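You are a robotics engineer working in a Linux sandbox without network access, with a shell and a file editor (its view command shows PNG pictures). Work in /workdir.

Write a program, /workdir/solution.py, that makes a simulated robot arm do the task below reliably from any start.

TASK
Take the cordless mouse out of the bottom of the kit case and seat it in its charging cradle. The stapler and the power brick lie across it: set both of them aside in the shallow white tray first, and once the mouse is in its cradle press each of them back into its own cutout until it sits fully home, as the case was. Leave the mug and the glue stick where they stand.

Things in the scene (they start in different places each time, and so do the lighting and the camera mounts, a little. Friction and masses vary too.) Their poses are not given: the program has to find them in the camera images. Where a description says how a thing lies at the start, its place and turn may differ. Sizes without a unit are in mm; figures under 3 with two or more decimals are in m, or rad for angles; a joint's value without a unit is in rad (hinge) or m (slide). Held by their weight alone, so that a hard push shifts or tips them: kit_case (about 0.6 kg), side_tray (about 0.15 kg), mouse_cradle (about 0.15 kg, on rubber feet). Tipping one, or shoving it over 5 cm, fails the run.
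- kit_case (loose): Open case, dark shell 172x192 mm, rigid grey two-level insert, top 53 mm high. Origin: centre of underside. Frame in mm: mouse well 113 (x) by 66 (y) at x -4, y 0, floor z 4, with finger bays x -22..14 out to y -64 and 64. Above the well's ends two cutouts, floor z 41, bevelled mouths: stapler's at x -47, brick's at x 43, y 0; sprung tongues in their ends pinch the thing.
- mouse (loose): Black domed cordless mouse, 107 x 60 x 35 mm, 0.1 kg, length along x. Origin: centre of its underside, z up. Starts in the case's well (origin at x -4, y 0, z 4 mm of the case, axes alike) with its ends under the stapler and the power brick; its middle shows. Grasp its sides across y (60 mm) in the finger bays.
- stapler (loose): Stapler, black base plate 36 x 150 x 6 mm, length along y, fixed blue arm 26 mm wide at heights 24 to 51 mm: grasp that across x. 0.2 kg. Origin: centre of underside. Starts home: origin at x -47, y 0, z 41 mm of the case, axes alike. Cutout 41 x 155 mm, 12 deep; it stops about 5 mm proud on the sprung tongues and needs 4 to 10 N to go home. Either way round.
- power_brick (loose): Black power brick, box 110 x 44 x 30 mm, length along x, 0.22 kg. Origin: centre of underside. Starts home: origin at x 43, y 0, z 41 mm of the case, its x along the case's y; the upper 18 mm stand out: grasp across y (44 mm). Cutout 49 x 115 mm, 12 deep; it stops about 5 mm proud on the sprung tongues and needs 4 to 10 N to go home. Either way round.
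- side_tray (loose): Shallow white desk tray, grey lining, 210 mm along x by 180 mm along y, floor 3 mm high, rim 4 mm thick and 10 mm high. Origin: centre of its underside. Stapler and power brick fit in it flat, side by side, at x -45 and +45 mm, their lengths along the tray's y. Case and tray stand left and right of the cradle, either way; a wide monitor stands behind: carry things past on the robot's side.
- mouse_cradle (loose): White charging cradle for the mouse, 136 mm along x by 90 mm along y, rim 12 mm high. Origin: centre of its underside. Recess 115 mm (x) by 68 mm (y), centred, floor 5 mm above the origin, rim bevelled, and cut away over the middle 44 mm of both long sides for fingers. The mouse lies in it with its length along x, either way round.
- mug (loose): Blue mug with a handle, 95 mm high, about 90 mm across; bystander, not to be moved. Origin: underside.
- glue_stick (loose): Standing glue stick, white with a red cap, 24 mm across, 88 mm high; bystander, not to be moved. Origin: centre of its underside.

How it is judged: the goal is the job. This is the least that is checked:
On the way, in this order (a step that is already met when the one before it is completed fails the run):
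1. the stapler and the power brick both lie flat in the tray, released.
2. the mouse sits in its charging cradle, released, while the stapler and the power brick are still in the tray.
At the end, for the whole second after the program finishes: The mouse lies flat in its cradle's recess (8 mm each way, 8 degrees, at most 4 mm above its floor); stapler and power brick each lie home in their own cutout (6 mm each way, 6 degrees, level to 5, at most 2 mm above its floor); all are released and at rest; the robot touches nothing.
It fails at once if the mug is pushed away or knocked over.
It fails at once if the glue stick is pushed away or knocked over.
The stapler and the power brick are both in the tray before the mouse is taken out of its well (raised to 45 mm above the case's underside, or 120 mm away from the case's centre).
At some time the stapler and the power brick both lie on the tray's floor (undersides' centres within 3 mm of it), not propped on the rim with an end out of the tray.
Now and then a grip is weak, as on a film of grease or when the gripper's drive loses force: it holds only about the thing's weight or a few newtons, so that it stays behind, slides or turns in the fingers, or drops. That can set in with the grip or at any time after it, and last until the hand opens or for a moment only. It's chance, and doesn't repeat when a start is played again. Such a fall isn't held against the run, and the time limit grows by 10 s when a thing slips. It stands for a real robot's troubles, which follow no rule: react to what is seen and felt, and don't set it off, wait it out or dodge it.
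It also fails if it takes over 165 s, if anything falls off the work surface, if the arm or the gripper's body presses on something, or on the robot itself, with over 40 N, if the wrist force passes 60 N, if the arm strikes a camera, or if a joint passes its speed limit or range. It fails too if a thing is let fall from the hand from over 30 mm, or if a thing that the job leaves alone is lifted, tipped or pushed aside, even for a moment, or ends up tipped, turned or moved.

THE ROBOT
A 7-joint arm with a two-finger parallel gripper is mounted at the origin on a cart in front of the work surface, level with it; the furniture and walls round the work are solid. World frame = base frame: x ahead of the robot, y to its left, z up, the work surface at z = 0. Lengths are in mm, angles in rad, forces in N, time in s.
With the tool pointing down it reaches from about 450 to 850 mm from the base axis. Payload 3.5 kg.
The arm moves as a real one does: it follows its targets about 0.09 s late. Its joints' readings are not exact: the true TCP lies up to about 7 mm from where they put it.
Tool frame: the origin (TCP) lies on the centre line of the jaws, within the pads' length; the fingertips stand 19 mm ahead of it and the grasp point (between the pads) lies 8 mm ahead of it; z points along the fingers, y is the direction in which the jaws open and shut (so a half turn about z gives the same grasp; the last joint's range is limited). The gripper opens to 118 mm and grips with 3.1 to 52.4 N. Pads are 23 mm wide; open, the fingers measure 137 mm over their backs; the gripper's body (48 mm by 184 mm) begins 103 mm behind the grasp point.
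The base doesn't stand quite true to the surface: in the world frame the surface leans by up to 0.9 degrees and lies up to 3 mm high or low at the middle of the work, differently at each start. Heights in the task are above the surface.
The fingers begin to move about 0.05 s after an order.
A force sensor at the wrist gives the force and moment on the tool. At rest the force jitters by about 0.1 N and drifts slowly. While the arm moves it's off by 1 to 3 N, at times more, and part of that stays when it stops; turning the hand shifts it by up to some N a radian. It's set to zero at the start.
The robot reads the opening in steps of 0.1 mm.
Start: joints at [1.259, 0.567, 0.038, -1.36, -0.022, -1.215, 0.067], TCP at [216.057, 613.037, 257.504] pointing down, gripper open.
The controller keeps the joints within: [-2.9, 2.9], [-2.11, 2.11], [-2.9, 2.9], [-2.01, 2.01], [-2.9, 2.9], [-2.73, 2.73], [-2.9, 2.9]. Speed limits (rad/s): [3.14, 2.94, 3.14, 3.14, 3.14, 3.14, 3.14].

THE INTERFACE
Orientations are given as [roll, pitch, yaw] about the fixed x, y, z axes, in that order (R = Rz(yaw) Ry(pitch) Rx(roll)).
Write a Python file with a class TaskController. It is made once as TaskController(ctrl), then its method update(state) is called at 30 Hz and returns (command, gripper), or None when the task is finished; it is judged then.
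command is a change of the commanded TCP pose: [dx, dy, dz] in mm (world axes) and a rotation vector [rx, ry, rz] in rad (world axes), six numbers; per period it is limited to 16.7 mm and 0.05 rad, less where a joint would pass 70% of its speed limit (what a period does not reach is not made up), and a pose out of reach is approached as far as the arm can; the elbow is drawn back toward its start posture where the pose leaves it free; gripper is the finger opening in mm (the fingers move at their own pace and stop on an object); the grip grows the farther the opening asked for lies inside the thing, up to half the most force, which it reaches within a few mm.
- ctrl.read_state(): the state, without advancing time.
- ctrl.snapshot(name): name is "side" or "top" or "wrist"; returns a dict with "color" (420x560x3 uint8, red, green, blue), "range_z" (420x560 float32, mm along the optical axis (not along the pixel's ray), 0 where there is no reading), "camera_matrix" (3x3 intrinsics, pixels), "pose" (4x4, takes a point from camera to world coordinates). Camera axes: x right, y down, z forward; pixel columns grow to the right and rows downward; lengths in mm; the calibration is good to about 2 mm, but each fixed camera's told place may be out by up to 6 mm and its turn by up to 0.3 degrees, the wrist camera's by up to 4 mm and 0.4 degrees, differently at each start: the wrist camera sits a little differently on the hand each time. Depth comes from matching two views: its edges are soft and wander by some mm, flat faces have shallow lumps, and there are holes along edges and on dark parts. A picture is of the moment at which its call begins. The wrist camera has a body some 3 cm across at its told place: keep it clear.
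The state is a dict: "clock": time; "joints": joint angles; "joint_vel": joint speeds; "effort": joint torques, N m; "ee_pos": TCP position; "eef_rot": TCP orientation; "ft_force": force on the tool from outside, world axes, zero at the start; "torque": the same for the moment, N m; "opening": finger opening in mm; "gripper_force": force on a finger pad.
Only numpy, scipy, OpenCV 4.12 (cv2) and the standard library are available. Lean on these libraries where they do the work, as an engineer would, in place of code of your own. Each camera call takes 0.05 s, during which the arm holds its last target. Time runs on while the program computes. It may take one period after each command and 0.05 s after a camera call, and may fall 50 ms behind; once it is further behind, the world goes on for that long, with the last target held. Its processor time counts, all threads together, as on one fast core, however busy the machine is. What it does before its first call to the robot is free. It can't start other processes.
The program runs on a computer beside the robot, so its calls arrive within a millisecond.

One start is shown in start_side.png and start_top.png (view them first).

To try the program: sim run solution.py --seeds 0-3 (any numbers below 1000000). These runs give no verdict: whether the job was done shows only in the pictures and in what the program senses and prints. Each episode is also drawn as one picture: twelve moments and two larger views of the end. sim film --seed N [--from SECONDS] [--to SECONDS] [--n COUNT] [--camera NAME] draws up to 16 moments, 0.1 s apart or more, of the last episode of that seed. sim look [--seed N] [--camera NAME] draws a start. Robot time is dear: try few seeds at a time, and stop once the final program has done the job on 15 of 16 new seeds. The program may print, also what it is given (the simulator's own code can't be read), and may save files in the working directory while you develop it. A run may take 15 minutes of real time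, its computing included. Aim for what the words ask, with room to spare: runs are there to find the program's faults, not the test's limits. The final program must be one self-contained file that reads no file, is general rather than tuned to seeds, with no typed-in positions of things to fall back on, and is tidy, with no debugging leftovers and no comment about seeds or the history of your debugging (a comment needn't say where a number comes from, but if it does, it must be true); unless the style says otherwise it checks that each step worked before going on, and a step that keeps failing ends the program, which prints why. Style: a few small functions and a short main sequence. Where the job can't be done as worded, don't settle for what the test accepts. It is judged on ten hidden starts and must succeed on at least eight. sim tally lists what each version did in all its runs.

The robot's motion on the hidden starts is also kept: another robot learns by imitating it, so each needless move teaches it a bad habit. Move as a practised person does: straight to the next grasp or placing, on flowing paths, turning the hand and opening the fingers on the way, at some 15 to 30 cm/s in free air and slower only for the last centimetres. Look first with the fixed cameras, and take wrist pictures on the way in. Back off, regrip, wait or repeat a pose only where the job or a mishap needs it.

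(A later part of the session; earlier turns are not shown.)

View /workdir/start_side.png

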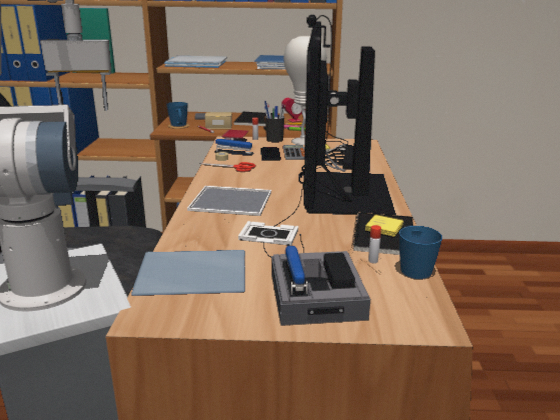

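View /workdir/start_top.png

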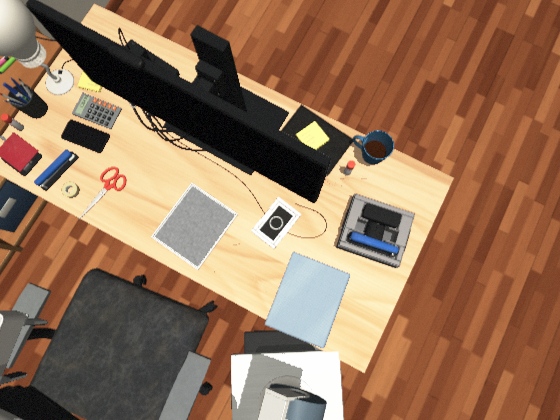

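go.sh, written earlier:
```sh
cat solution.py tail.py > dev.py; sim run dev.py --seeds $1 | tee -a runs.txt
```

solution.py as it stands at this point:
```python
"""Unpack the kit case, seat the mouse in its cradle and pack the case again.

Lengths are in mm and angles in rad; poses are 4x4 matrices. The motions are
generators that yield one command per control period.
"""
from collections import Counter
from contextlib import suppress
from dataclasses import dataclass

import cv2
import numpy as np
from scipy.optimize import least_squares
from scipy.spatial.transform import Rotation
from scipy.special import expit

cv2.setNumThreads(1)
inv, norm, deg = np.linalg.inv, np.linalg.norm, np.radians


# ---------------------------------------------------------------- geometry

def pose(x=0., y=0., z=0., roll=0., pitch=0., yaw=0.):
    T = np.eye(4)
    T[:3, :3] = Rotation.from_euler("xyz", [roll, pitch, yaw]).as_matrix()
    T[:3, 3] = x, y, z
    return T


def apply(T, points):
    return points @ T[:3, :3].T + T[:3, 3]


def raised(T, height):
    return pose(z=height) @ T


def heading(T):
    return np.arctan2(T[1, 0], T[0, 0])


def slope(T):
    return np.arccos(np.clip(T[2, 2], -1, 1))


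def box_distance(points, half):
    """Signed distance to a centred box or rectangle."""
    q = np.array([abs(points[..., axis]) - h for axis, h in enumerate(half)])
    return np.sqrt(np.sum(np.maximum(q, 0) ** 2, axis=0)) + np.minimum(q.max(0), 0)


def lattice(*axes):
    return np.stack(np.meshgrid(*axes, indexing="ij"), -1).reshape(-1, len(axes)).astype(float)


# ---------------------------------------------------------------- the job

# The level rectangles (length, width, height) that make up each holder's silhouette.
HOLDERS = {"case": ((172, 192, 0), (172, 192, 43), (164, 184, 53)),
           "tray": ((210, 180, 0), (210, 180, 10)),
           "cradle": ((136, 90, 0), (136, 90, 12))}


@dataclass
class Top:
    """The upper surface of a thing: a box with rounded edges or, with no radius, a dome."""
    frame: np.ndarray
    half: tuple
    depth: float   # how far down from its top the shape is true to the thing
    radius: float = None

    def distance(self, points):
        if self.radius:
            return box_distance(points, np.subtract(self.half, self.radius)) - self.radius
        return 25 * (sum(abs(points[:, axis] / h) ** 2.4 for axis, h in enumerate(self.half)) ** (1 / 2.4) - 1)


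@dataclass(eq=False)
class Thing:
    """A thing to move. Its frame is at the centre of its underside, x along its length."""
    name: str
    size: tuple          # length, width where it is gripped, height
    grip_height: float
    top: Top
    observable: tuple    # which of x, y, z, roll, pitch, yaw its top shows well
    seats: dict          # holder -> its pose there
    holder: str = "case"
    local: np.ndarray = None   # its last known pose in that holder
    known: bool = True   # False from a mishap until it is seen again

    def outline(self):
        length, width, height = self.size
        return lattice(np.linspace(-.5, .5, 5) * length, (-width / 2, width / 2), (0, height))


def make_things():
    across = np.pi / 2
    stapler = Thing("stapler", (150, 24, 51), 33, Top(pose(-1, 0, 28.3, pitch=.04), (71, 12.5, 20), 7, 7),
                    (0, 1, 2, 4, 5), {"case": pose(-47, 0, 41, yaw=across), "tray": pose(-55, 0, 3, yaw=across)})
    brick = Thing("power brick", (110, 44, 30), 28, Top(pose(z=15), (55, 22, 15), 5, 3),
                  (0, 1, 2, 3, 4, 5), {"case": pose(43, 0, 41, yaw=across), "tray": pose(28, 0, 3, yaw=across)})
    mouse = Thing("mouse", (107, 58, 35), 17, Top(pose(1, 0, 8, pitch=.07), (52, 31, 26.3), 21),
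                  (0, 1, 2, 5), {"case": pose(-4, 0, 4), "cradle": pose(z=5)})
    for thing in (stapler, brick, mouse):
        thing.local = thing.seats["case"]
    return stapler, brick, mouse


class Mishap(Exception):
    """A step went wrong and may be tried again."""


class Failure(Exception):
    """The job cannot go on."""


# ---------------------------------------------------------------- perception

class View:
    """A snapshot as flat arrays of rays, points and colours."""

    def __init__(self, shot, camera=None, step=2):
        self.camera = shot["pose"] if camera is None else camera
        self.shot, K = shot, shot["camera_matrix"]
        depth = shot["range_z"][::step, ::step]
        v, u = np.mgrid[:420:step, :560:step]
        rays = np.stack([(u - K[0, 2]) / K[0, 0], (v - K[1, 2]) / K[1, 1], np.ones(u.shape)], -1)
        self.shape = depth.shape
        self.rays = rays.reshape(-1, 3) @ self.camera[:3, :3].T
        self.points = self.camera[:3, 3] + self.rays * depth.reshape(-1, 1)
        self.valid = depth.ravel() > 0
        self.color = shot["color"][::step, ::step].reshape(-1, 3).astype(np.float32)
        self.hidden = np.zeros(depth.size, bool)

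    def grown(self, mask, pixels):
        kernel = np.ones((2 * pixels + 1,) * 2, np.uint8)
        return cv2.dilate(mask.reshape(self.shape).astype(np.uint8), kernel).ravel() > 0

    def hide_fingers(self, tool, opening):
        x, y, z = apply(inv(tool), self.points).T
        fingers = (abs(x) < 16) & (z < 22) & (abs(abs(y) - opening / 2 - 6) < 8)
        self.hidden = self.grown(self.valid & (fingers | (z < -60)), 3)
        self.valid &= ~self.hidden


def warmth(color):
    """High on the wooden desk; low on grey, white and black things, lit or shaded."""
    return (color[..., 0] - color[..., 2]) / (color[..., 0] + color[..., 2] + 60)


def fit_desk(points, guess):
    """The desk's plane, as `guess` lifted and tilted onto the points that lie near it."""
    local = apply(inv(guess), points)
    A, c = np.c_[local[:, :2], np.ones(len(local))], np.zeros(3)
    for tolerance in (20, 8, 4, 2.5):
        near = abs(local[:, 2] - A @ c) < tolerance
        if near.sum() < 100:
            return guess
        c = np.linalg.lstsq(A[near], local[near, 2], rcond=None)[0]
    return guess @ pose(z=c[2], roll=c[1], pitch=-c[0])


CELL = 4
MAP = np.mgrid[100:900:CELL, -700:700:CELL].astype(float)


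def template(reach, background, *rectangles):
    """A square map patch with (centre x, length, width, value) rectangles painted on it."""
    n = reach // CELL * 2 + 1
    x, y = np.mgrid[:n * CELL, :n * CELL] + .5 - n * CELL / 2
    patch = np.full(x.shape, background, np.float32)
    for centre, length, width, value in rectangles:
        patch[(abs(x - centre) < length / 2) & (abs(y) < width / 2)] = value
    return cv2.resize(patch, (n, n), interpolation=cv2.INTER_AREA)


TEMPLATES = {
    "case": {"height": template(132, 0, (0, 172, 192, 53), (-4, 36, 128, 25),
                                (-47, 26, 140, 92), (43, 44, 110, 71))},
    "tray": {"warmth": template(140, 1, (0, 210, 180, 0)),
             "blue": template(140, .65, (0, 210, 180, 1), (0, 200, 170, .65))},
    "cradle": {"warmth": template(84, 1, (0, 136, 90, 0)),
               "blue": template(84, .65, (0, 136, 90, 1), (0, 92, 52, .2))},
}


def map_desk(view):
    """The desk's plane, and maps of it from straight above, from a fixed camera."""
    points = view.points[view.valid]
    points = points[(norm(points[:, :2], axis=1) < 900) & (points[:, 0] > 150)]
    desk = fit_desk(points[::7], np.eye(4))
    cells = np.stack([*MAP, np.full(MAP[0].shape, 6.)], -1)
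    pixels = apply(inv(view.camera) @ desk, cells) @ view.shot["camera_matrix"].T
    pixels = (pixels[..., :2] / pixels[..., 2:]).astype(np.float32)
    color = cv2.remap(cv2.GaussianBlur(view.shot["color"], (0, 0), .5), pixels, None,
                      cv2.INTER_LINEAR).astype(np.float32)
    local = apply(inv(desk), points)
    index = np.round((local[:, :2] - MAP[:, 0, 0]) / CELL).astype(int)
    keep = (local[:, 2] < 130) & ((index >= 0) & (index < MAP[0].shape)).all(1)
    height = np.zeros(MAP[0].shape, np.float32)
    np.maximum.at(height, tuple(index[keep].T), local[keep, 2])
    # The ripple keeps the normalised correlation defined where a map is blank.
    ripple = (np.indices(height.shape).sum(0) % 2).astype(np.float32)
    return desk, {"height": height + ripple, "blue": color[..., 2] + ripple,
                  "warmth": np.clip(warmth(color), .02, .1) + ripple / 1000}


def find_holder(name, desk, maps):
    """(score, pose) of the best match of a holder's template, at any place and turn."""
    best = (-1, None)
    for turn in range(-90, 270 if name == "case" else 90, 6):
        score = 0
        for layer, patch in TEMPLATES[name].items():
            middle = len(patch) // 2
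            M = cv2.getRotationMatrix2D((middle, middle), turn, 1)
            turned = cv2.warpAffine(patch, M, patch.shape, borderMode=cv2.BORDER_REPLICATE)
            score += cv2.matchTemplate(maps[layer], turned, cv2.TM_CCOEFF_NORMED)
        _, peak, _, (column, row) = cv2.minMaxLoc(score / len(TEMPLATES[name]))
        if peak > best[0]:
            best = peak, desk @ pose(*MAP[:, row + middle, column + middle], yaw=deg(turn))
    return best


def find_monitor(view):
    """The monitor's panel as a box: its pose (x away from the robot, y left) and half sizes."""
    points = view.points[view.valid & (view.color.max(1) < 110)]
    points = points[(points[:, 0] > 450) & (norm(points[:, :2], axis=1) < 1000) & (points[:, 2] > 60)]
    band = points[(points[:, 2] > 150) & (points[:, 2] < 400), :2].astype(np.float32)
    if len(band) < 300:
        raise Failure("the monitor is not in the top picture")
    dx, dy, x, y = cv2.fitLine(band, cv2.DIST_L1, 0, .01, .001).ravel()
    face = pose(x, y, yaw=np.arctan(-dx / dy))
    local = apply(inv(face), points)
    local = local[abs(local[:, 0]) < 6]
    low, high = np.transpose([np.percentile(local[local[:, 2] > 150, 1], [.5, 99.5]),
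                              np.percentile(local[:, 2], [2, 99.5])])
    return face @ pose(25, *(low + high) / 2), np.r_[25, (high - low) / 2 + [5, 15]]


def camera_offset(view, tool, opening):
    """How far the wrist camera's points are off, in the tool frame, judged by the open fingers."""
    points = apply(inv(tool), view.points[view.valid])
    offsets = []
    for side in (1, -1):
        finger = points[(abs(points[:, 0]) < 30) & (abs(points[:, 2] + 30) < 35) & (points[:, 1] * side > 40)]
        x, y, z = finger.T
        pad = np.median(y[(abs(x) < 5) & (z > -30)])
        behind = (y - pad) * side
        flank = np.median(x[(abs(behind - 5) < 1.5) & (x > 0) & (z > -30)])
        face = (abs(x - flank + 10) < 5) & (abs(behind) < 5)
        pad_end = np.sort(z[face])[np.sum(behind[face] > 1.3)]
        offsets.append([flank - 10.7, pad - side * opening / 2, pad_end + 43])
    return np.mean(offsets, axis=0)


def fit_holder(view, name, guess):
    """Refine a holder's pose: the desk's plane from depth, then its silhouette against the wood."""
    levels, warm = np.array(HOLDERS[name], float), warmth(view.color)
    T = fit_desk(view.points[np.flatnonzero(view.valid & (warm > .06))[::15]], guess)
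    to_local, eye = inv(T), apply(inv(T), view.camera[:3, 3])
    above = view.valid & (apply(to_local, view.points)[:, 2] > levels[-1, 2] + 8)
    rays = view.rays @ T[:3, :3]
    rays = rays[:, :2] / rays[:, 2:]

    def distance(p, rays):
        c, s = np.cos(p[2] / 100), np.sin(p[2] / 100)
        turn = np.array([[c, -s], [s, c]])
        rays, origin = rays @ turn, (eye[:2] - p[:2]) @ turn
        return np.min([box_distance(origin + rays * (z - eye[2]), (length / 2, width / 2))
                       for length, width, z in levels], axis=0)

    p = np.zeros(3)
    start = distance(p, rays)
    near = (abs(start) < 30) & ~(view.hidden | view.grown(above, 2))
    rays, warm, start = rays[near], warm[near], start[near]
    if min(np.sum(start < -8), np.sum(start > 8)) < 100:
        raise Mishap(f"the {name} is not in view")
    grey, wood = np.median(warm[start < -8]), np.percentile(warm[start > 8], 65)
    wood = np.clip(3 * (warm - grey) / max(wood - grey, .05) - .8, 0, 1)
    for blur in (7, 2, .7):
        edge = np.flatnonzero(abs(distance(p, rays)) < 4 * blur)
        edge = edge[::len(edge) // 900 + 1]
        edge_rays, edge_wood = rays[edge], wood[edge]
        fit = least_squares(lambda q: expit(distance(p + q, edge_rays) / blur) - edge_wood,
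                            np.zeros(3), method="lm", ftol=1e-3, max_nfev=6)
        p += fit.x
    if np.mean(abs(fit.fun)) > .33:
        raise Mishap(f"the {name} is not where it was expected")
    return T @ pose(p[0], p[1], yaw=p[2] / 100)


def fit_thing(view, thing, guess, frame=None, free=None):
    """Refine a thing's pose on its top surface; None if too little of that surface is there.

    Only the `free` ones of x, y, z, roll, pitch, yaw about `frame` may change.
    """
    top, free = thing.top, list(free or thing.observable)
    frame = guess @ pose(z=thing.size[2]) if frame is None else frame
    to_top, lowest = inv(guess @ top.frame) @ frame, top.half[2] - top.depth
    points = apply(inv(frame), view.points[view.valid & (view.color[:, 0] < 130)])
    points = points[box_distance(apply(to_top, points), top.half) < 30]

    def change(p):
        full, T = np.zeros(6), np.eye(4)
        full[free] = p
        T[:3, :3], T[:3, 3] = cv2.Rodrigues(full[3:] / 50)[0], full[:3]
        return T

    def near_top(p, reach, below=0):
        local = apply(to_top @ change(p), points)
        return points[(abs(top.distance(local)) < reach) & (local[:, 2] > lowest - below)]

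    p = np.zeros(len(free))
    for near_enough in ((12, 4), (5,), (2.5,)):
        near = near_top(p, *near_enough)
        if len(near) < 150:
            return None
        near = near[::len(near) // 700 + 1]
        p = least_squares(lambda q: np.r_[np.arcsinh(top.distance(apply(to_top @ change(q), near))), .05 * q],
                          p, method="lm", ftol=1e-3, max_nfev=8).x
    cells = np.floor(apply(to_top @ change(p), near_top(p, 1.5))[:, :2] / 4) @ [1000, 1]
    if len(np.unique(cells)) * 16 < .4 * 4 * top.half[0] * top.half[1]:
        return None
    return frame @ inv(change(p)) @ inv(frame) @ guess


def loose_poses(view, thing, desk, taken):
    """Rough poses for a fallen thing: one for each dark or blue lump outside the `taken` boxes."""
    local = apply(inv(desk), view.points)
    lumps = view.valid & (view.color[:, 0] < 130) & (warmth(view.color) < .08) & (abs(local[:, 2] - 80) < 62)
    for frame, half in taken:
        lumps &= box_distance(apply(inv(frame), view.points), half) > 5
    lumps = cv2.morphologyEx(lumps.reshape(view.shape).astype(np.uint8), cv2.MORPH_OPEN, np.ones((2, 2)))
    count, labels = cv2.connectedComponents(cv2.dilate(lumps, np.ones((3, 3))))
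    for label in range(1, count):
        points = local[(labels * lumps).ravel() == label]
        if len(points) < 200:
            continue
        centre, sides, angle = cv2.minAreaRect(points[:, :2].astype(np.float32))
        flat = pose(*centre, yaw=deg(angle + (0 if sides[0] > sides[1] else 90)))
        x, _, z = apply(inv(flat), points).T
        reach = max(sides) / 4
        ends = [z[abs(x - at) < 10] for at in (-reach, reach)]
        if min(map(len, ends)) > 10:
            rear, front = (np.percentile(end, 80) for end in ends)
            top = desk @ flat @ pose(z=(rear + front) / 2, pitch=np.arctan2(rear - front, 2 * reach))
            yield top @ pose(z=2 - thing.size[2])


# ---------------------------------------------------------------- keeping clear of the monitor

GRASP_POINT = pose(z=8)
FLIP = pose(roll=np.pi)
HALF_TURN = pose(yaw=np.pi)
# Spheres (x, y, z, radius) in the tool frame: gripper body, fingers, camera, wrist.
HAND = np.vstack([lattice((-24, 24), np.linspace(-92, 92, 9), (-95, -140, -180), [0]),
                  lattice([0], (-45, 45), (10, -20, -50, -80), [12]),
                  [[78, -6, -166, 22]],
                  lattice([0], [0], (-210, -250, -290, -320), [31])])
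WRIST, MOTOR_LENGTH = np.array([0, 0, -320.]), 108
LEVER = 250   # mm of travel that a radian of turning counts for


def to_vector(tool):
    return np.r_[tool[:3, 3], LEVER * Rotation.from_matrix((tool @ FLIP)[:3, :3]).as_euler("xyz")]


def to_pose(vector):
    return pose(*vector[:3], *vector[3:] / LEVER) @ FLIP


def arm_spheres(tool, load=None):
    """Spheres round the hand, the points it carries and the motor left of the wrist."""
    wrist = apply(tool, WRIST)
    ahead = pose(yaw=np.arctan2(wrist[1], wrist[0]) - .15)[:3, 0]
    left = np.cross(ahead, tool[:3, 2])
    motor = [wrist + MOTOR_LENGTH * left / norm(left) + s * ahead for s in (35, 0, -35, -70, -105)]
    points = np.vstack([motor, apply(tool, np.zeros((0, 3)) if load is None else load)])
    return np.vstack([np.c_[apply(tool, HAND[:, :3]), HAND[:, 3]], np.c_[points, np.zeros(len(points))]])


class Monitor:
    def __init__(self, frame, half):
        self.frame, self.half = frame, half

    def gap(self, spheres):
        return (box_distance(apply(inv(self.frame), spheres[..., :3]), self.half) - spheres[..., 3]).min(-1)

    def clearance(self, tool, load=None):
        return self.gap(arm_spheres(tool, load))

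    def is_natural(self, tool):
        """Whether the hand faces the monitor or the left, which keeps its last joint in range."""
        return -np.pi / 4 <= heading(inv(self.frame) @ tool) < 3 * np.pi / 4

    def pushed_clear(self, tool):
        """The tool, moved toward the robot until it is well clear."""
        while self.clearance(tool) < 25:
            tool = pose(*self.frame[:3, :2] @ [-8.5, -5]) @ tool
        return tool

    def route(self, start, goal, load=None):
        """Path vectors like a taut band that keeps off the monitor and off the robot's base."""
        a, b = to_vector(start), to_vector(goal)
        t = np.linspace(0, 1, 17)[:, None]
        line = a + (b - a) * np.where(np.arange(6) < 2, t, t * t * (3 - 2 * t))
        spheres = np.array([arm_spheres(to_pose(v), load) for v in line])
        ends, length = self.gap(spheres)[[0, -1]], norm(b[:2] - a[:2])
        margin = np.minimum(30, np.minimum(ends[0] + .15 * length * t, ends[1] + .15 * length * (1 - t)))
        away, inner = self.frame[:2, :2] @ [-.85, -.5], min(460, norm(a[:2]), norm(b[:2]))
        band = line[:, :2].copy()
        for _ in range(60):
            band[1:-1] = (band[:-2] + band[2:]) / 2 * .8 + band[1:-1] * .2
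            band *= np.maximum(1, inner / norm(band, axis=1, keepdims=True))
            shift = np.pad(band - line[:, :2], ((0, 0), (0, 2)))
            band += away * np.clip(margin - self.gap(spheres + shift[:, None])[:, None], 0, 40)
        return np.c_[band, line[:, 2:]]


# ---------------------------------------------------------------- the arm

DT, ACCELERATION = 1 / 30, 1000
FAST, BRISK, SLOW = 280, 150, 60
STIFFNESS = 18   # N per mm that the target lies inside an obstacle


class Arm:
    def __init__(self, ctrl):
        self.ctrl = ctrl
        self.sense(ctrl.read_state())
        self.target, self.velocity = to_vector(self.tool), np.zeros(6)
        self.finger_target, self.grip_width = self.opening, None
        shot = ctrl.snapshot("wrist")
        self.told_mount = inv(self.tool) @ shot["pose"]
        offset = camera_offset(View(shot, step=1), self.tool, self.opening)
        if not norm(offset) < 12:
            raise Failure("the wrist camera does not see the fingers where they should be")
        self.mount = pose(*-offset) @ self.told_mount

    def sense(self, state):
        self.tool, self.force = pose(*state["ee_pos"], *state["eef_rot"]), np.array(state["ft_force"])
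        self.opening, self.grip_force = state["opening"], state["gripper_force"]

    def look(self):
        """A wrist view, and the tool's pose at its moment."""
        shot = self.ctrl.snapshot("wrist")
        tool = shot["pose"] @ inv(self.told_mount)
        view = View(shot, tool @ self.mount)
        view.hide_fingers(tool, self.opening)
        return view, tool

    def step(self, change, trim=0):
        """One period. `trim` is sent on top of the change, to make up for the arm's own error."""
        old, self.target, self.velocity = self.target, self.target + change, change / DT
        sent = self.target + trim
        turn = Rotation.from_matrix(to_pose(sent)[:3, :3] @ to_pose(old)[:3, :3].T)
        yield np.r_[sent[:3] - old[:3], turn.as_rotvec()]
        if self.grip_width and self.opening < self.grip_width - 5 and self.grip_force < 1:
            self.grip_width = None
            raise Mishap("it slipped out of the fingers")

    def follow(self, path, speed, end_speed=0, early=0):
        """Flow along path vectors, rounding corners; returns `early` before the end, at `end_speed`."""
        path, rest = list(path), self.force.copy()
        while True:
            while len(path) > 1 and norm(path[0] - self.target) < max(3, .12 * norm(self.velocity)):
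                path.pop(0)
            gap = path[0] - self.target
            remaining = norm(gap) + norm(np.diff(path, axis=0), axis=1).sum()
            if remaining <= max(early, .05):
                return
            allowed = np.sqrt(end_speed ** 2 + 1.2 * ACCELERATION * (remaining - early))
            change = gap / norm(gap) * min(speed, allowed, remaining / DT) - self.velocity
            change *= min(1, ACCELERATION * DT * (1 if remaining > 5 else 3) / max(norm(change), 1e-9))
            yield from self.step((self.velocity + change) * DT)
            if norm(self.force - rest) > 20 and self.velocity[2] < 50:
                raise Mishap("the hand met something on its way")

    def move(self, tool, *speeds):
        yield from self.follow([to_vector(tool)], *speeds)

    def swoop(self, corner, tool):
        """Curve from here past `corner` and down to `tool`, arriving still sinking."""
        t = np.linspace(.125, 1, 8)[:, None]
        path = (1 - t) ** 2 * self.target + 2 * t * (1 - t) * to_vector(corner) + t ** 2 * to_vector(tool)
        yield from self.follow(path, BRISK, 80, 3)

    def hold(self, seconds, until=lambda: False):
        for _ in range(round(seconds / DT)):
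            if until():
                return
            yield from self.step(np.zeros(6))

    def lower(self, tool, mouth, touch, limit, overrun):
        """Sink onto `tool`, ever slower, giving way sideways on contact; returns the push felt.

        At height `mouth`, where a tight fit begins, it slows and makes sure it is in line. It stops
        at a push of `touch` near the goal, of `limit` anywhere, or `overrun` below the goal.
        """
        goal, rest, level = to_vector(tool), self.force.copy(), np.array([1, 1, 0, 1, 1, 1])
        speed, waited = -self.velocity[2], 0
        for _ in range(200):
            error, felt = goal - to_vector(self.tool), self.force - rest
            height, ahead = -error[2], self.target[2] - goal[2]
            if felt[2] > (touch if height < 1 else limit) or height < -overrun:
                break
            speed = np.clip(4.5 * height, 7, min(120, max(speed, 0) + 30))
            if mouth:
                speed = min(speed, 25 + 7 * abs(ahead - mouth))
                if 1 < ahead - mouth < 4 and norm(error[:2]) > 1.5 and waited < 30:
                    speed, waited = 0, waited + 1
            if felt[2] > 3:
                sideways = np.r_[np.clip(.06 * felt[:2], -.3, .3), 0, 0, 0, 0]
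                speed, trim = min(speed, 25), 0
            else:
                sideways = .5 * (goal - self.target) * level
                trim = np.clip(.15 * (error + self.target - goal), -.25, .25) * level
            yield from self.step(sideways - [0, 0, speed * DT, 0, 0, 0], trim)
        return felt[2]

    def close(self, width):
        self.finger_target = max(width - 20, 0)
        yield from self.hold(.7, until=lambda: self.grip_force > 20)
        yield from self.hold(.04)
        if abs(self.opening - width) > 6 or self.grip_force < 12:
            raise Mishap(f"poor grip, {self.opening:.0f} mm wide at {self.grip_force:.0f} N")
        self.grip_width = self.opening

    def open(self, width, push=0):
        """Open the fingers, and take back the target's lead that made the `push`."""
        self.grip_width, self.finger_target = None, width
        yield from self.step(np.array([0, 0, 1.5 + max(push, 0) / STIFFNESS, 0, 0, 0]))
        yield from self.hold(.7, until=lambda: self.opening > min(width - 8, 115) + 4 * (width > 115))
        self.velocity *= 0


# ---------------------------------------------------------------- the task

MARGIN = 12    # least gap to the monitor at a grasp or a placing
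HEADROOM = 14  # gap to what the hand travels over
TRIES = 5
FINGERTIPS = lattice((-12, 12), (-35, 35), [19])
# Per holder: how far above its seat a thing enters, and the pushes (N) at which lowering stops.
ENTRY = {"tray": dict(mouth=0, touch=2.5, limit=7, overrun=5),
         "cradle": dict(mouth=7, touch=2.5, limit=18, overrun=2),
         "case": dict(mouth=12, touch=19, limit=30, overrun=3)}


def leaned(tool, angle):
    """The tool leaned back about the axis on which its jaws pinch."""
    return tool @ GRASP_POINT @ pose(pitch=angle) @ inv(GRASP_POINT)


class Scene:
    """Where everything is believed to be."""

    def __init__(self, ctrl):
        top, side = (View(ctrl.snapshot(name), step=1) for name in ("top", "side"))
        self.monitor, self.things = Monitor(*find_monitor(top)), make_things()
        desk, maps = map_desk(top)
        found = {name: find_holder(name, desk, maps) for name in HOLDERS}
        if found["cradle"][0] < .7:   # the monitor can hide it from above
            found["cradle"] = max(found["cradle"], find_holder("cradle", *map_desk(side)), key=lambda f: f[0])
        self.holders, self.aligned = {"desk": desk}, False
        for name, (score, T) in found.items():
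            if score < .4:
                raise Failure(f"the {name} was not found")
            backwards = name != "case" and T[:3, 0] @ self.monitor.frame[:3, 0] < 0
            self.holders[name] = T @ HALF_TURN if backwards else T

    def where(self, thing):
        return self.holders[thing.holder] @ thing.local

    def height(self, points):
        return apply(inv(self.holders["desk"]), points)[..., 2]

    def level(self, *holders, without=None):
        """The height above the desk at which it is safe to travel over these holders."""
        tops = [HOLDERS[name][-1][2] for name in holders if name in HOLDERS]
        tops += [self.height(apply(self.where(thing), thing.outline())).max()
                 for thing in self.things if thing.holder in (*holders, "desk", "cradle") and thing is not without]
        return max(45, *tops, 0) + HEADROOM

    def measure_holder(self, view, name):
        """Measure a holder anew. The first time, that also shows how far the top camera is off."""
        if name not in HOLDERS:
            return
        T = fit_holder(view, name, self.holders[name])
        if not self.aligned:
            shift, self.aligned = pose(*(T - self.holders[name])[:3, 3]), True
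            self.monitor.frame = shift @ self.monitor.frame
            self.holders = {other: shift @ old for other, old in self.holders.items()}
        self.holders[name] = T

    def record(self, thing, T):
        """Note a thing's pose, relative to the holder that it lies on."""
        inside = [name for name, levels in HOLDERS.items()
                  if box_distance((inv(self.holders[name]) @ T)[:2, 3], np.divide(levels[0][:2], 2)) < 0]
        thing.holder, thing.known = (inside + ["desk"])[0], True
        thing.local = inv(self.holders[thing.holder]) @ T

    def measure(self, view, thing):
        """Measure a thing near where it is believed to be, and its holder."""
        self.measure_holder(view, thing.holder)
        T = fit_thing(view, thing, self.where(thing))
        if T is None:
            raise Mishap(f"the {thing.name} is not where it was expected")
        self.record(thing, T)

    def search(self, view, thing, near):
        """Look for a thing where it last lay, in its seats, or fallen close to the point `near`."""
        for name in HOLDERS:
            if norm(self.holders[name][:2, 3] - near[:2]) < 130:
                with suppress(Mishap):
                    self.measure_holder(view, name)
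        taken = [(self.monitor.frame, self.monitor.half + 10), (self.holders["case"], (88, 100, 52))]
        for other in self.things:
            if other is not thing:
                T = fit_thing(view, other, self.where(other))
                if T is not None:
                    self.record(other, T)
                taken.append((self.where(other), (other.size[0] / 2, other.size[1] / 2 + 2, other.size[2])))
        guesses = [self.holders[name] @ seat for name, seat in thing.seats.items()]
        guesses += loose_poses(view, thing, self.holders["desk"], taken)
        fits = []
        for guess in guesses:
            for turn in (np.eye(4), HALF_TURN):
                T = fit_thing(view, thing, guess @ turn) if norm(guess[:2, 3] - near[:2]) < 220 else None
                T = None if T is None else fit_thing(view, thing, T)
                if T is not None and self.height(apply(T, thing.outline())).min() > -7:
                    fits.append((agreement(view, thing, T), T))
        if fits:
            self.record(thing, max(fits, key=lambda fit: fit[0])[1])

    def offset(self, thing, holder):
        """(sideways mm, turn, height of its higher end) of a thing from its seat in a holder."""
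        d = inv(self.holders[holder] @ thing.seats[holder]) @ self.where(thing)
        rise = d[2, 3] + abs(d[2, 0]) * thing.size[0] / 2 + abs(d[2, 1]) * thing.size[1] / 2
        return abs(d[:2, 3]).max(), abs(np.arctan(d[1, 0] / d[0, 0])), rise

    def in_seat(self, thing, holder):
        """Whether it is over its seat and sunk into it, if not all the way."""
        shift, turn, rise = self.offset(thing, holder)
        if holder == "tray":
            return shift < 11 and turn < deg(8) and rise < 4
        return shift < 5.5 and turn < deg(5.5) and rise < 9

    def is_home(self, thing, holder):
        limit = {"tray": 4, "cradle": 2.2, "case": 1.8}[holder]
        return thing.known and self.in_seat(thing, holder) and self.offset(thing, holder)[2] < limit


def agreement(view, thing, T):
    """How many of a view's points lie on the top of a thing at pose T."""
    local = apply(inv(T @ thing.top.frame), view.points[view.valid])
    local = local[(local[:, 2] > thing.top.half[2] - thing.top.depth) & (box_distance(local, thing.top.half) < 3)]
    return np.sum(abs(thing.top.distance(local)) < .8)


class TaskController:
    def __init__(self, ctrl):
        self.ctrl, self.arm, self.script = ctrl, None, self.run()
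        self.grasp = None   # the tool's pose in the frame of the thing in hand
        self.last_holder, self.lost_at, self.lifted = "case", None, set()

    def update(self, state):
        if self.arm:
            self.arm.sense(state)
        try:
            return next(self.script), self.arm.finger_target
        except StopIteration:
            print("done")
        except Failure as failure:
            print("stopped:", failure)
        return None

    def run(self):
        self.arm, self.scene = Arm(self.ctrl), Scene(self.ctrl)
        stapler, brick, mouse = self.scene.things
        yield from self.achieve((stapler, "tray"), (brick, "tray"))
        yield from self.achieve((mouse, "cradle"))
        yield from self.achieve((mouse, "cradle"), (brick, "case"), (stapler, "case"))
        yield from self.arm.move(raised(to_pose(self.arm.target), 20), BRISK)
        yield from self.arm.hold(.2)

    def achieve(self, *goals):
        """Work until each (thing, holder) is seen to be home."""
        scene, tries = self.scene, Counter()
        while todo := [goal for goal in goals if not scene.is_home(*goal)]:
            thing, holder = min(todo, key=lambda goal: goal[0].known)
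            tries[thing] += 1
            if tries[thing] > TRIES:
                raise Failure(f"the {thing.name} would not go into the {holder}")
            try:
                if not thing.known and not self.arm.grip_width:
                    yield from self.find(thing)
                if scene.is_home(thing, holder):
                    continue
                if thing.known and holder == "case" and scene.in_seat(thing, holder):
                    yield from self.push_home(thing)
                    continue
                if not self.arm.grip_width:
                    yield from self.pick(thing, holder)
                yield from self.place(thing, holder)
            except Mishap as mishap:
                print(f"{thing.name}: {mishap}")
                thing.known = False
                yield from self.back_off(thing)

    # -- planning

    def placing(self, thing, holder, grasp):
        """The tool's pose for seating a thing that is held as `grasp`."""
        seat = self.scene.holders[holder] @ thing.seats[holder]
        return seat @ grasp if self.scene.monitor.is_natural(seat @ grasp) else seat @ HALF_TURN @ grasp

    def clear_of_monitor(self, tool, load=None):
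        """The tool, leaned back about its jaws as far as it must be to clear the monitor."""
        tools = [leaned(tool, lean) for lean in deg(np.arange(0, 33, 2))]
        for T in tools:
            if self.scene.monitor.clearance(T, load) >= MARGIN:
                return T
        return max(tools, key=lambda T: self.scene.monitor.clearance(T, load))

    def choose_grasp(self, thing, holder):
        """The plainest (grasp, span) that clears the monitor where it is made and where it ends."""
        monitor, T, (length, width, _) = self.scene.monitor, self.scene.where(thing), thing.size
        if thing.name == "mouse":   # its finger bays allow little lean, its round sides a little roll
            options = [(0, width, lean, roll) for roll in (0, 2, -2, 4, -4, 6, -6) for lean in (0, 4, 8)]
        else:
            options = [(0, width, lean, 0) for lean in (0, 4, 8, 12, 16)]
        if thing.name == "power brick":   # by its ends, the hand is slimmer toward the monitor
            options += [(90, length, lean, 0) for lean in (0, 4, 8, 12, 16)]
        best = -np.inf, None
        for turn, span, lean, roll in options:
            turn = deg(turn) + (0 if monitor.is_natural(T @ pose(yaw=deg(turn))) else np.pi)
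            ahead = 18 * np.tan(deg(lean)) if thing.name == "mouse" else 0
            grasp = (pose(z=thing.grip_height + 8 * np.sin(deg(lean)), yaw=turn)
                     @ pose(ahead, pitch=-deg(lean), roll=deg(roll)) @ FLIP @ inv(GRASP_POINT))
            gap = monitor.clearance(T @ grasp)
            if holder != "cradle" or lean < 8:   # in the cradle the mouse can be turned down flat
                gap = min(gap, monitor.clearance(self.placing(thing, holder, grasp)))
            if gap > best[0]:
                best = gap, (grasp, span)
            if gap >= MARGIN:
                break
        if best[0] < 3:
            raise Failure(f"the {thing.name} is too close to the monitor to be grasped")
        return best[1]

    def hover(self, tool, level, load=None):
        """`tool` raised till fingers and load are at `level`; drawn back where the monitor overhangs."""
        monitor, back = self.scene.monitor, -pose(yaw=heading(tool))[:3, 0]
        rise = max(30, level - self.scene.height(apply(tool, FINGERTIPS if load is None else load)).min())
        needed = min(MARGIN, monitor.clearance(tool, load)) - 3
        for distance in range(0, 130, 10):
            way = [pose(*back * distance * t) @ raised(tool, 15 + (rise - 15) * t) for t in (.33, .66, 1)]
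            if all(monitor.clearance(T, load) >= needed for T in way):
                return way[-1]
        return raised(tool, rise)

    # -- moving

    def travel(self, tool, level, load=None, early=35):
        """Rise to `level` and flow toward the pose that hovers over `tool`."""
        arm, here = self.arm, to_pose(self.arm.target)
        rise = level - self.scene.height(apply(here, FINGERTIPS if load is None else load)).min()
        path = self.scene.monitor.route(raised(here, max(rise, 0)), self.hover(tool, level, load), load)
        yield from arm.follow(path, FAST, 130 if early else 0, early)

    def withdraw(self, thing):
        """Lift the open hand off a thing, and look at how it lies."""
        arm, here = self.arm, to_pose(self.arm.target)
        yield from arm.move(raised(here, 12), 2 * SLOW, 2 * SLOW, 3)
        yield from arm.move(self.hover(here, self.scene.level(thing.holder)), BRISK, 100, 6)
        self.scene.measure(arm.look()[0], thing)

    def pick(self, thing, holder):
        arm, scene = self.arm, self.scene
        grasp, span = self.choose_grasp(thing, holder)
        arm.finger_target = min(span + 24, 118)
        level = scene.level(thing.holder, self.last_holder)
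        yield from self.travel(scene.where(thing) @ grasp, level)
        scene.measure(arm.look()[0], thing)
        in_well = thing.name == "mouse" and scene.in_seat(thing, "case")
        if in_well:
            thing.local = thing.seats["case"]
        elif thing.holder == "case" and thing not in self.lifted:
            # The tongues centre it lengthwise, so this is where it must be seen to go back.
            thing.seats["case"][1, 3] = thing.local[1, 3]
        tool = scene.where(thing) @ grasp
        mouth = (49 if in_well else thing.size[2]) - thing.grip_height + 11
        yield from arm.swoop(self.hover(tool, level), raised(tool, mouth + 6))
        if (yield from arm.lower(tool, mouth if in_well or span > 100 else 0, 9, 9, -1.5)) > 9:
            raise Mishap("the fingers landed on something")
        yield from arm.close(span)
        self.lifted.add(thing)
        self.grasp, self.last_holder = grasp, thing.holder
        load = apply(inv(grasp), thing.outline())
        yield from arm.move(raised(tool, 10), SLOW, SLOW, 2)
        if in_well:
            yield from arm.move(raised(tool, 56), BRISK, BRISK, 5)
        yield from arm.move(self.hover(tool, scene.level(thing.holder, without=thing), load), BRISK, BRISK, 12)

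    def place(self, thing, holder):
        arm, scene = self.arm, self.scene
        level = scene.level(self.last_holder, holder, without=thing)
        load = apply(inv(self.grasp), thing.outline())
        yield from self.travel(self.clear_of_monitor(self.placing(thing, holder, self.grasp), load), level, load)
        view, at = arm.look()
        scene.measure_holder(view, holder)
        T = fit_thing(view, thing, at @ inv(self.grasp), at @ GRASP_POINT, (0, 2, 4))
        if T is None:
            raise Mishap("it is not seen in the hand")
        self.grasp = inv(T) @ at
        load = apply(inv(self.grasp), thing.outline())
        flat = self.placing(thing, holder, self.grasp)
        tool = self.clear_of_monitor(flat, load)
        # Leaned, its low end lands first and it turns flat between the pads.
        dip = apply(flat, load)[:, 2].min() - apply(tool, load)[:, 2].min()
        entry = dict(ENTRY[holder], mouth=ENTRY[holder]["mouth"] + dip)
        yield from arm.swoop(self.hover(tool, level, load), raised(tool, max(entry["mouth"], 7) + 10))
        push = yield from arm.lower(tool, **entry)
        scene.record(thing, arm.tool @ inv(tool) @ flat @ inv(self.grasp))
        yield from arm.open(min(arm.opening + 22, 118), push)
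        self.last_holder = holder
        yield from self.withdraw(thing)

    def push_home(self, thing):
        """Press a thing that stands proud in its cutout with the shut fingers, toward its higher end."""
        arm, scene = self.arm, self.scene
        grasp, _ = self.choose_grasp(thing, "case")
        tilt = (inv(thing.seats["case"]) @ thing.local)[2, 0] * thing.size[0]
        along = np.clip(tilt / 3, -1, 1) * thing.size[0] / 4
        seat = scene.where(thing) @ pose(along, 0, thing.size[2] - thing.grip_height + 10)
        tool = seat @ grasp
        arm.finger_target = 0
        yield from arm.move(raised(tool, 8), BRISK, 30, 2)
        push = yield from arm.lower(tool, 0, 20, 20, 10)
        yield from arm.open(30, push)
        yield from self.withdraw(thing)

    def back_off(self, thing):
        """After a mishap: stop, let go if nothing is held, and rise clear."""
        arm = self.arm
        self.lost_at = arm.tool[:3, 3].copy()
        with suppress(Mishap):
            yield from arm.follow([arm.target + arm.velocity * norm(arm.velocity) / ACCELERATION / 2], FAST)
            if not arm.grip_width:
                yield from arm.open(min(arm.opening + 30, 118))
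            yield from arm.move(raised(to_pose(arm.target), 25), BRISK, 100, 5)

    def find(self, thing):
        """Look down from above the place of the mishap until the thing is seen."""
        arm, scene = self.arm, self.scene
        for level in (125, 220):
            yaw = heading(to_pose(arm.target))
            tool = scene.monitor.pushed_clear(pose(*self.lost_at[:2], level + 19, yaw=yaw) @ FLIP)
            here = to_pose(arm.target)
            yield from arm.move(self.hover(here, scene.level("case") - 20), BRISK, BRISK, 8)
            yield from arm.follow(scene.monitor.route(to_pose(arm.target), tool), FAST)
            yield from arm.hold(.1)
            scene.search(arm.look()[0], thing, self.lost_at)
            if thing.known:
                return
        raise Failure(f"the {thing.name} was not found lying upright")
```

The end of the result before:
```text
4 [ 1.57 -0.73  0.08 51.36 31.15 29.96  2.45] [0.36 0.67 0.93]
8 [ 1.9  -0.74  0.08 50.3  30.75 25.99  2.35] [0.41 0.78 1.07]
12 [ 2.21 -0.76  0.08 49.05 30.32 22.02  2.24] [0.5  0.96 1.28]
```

```bash
cd /workdir; sed -i 's/Top(pose(1, 0, 8, pitch=.07), (52, 31, 26.3), 21)/Top(pose(1.6, 0, 4, pitch=.08), (51.4, 31, 30), 21)/; s/\*\* 2.4 for/** 2.45 for/; s|(1 / 2.4)|(1 / 2.45)|' solution.py; sh go.sh 0,7
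```

```text
seed 0: ran (41.28 s, 0.28 s of it while the program computed)
  peaks (forces smoothed over 0.04 s; joint_speed as a share of its limit): {'wrist_N': 29.18, 'joint_speed': 0.26}
  printed:
    0.0 GRASP stapler -> tray [-0.  0.  0.] 24
    3.9 #0 case d=[-2.2 -2.1  7.7  1.3] stapler seat [-1.1 -1.2 -0.2  0.   0.3  1.1]
    4.7 lower err [-0.4 -0.6  0.5] lean 0 F [ 0.  -1.   0.9] 0.5s grip 48.0 0
    7.4 #1 tray d=[ 0.6 -6.1 -0.2 -1. ] stapler hand [ 0.3  0.   1.7  0.  -0.3  0. ]
    8.5 lower err [ 0.2 -0.  -0.1] lean 0 F [-0.   0.1 -2.5] 0.5s grip 23.4 26
    9.0 #2 tray d=[ 0.6  0.3 -0.1  0. ] stapler seat [-0.1  1.  -0.1  0.   0.2 -2.1]
    9.0 GRASP power brick -> tray [-0.  0.  0.] 44
    11.3 #3 case d=[-0.3  0.2  0.5 -0.3] power brick seat [-1.  -0.6 -0.2  0.2  0.   0.4]
    12.0 lower err [1.5 2.3 1.1] lean 1 F [ 0.5 -0.2  1.6] 0.4s grip 68.0 0
    14.8 #4 tray d=[-0.  -0.7  0.3 -0.2] power brick hand [-0.3  0.   1.8  0.   0.  -0. ]
    15.8 lower err [ 2.6 -0.9  0. ] lean 1 F [  1.7   0.5 -10.1] 0.5s grip 43.8 26
    16.3 #5 tray d=[ 0.2  0.7 -0.   0.4] power brick seat [ 1.1  0.6  0.   0.1 -0.1 -0.5]
    16.3 GRASP mouse -> cradle [-0.  0.  0.] 58
    19.2 #6 case d=[-2.7  0.3 -0.6 -0.3] mouse seat [ 0.1 -0.7 -0.   0.   0.  -0.1]
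    20.7 lower err [-1.6  0.7  0.1] lean 1 F [ 0.3 -0.3  0.6] 1.2s grip 82.1 0
    22.9 #7 cradle d=[ 0.4 -1.3 -0.7  0.1] mouse hand [ 2.4  0.   3.4  0.  -0.1  0. ]
    24.2 lower err [-0.2  1.5 -0. ] lean 1 F [ 0.2  0.8 -3.4] 0.7s grip 58.0 26
    24.7 #8 cradle d=[-0.5  0.8 -0.3 -0. ] mouse seat [ 0.2 -2.3  0.4 -0.2  0.   0.6]
    24.7 GRASP power brick -> case [-0.  0.  0.] 44
    26.4 #9 tray d=[-0.4 -0.3 -0.  -0.3] power brick seat [ 0.8  0.7  0.   0.3  0.  -1.3]
    27.2 lower err [2.  0.9 0.9] lean 1 F [ 0.5  0.5 -0.3] 0.4s grip 68.0 0
    30.2 #10 case d=[ 0.3 -1.3  0.5 -0. ] power brick hand [ 0.8 -0.   0.3 -0.   0.  -0. ]
    31.3 lower err [-0.1  0.  -0. ] lean 0 F [  2.7  -0.9 -23.2] 0.8s grip 43.8 26
    31.7 #11 case d=[ 0.5 -0.1  0.1 -0. ] power brick seat [-0.1  0.8 -0.2  0.1 -0.   0.7]
    31.7 GRASP stapler -> case [-0.  0.  0.] 24
    34.0 #12 tray d=[-0.3  0.2 -0.3  0.2] stapler seat [-0.9 -0.1 -0.1  0.   0.  -2.4]
    34.8 lower err [ 0.9 -2.   0.2] lean 1 F [ 0.2 -0.1  1.6] 0.5s grip 48.0 0
    37.6 #13 case d=[-0.9  0.9 -0.5 -0.4] stapler hand [ 1.4 -0.   1.1  0.   0.  -0. ]
    39.0 lower err [-1.5  0.2 -0.3] lean 0 F [  0.8  -5.5 -33.9] 1.0s grip 23.4 26
    39.5 #14 case d=[ 0.2 -0.9  0.   0.4] stapler seat [-0.1 -0.3 -0.3  0.   0.1  0.8]
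    done
    weak [] [] gaps [458.3  83.4  83.4  83.4  83.4  83.4]
    data/run_9107403424.pkl
seed 7: ran (25.02 s, 0.19 s of it while the program computed)
  peaks (forces smoothed over 0.04 s; joint_speed as a share of its limit): {'wrist_N': 23.34, 'joint_speed': 0.69}
  printed:
    0.0 GRASP stapler -> tray [-0.  0.  0.] 24
    2.4 #0 case d=[ 1.1 -2.8  7.4  2.5] stapler seat [-1.7 -0.6  0.2  0.   0.2  0.4]
    3.2 lower err [0.1 0.1 0.3] lean 1 F [-0.6 -1.9 -0.3] 0.5s grip 48.0 0
    5.8 #1 tray d=[-5.1 -0.3  0.3  1.3] stapler hand [ 1.9  0.   1.5 -0.  -0.2 -0. ]
    6.9 lower err [ 0.1 -0.  -0.1] lean 1 F [ 0.4 -0.7 -3.3] 0.5s grip 23.4 26
    7.4 #2 tray d=[ 0.8  0.6 -0.1 -0.1] stapler seat [-1.3  1.4  0.  -0.1  0.2 -1.7]
    7.4 GRASP power brick -> tray [  0. -12. -90.] 110
    10.0 #3 case d=[-2.4 -0.8 -0.9  0.1] power brick seat [ 0.7  0.2  0.1 -0.2 -0.   0.2]
    11.5 lower err [0.1 0.3 0.6] lean 12 F [ 1.   0.7 -0. ] 1.2s grip 118.0 0
    13.9 #4 tray d=[-1.5  1.  -0.5  0.1] power brick hand [-0.  -0.6  2.4  0.2  0.  -0. ]
    14.9 lower err [ 1.  -0.   0.1] lean 12 F [  1.3  -4.5 -23.3] 0.4s grip 109.9 26
    15.4 #5 tray d=[-0.1 -0.1  0.3  0.3] power brick seat [-0.9 -0.6 -0.  -0.  -0.  -0.6]
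    15.4 GRASP mouse -> cradle [-0. -8.  0.] 58
    17.4 #6 case d=[ 0.4 -0.5 -0.1  0. ] mouse seat [-0.2  0.1 -0.  -0.   0.   0.5]
    19.0 lower err [-0.6  1.6  0.3] lean 8 F [-0.5  0.7  0.8] 1.3s grip 82.1 0
    20.7 #7 cradle d=[-1.9  0.1 -2.6 -2.6] mouse hand [-6.   0.   2.1 -0.   2.4 -0. ]
    23.1 lower err [-0.6  4.9  5.8] lean 32 F [  9.8  -1.1 -30. ] 1.7s grip 56.3 27
    23.7 #8 cradle d=[ 0.4  0.7  0.5 -0.1] mouse seat [-0.3 -6.1  0.5 -0.6  0.  -1.3]
    stopped: the mouse is too close to the monitor to be grasped
    weak [] [] gaps [375.   83.4  83.4  83.3  83.3  83.3]
    data/run_9100409197.pkl
seed 0 drawn, picture: /workdir/pics/film_45_0.png
seed 7 drawn, picture: /workdir/pics/film_45_7.png
2 run
```

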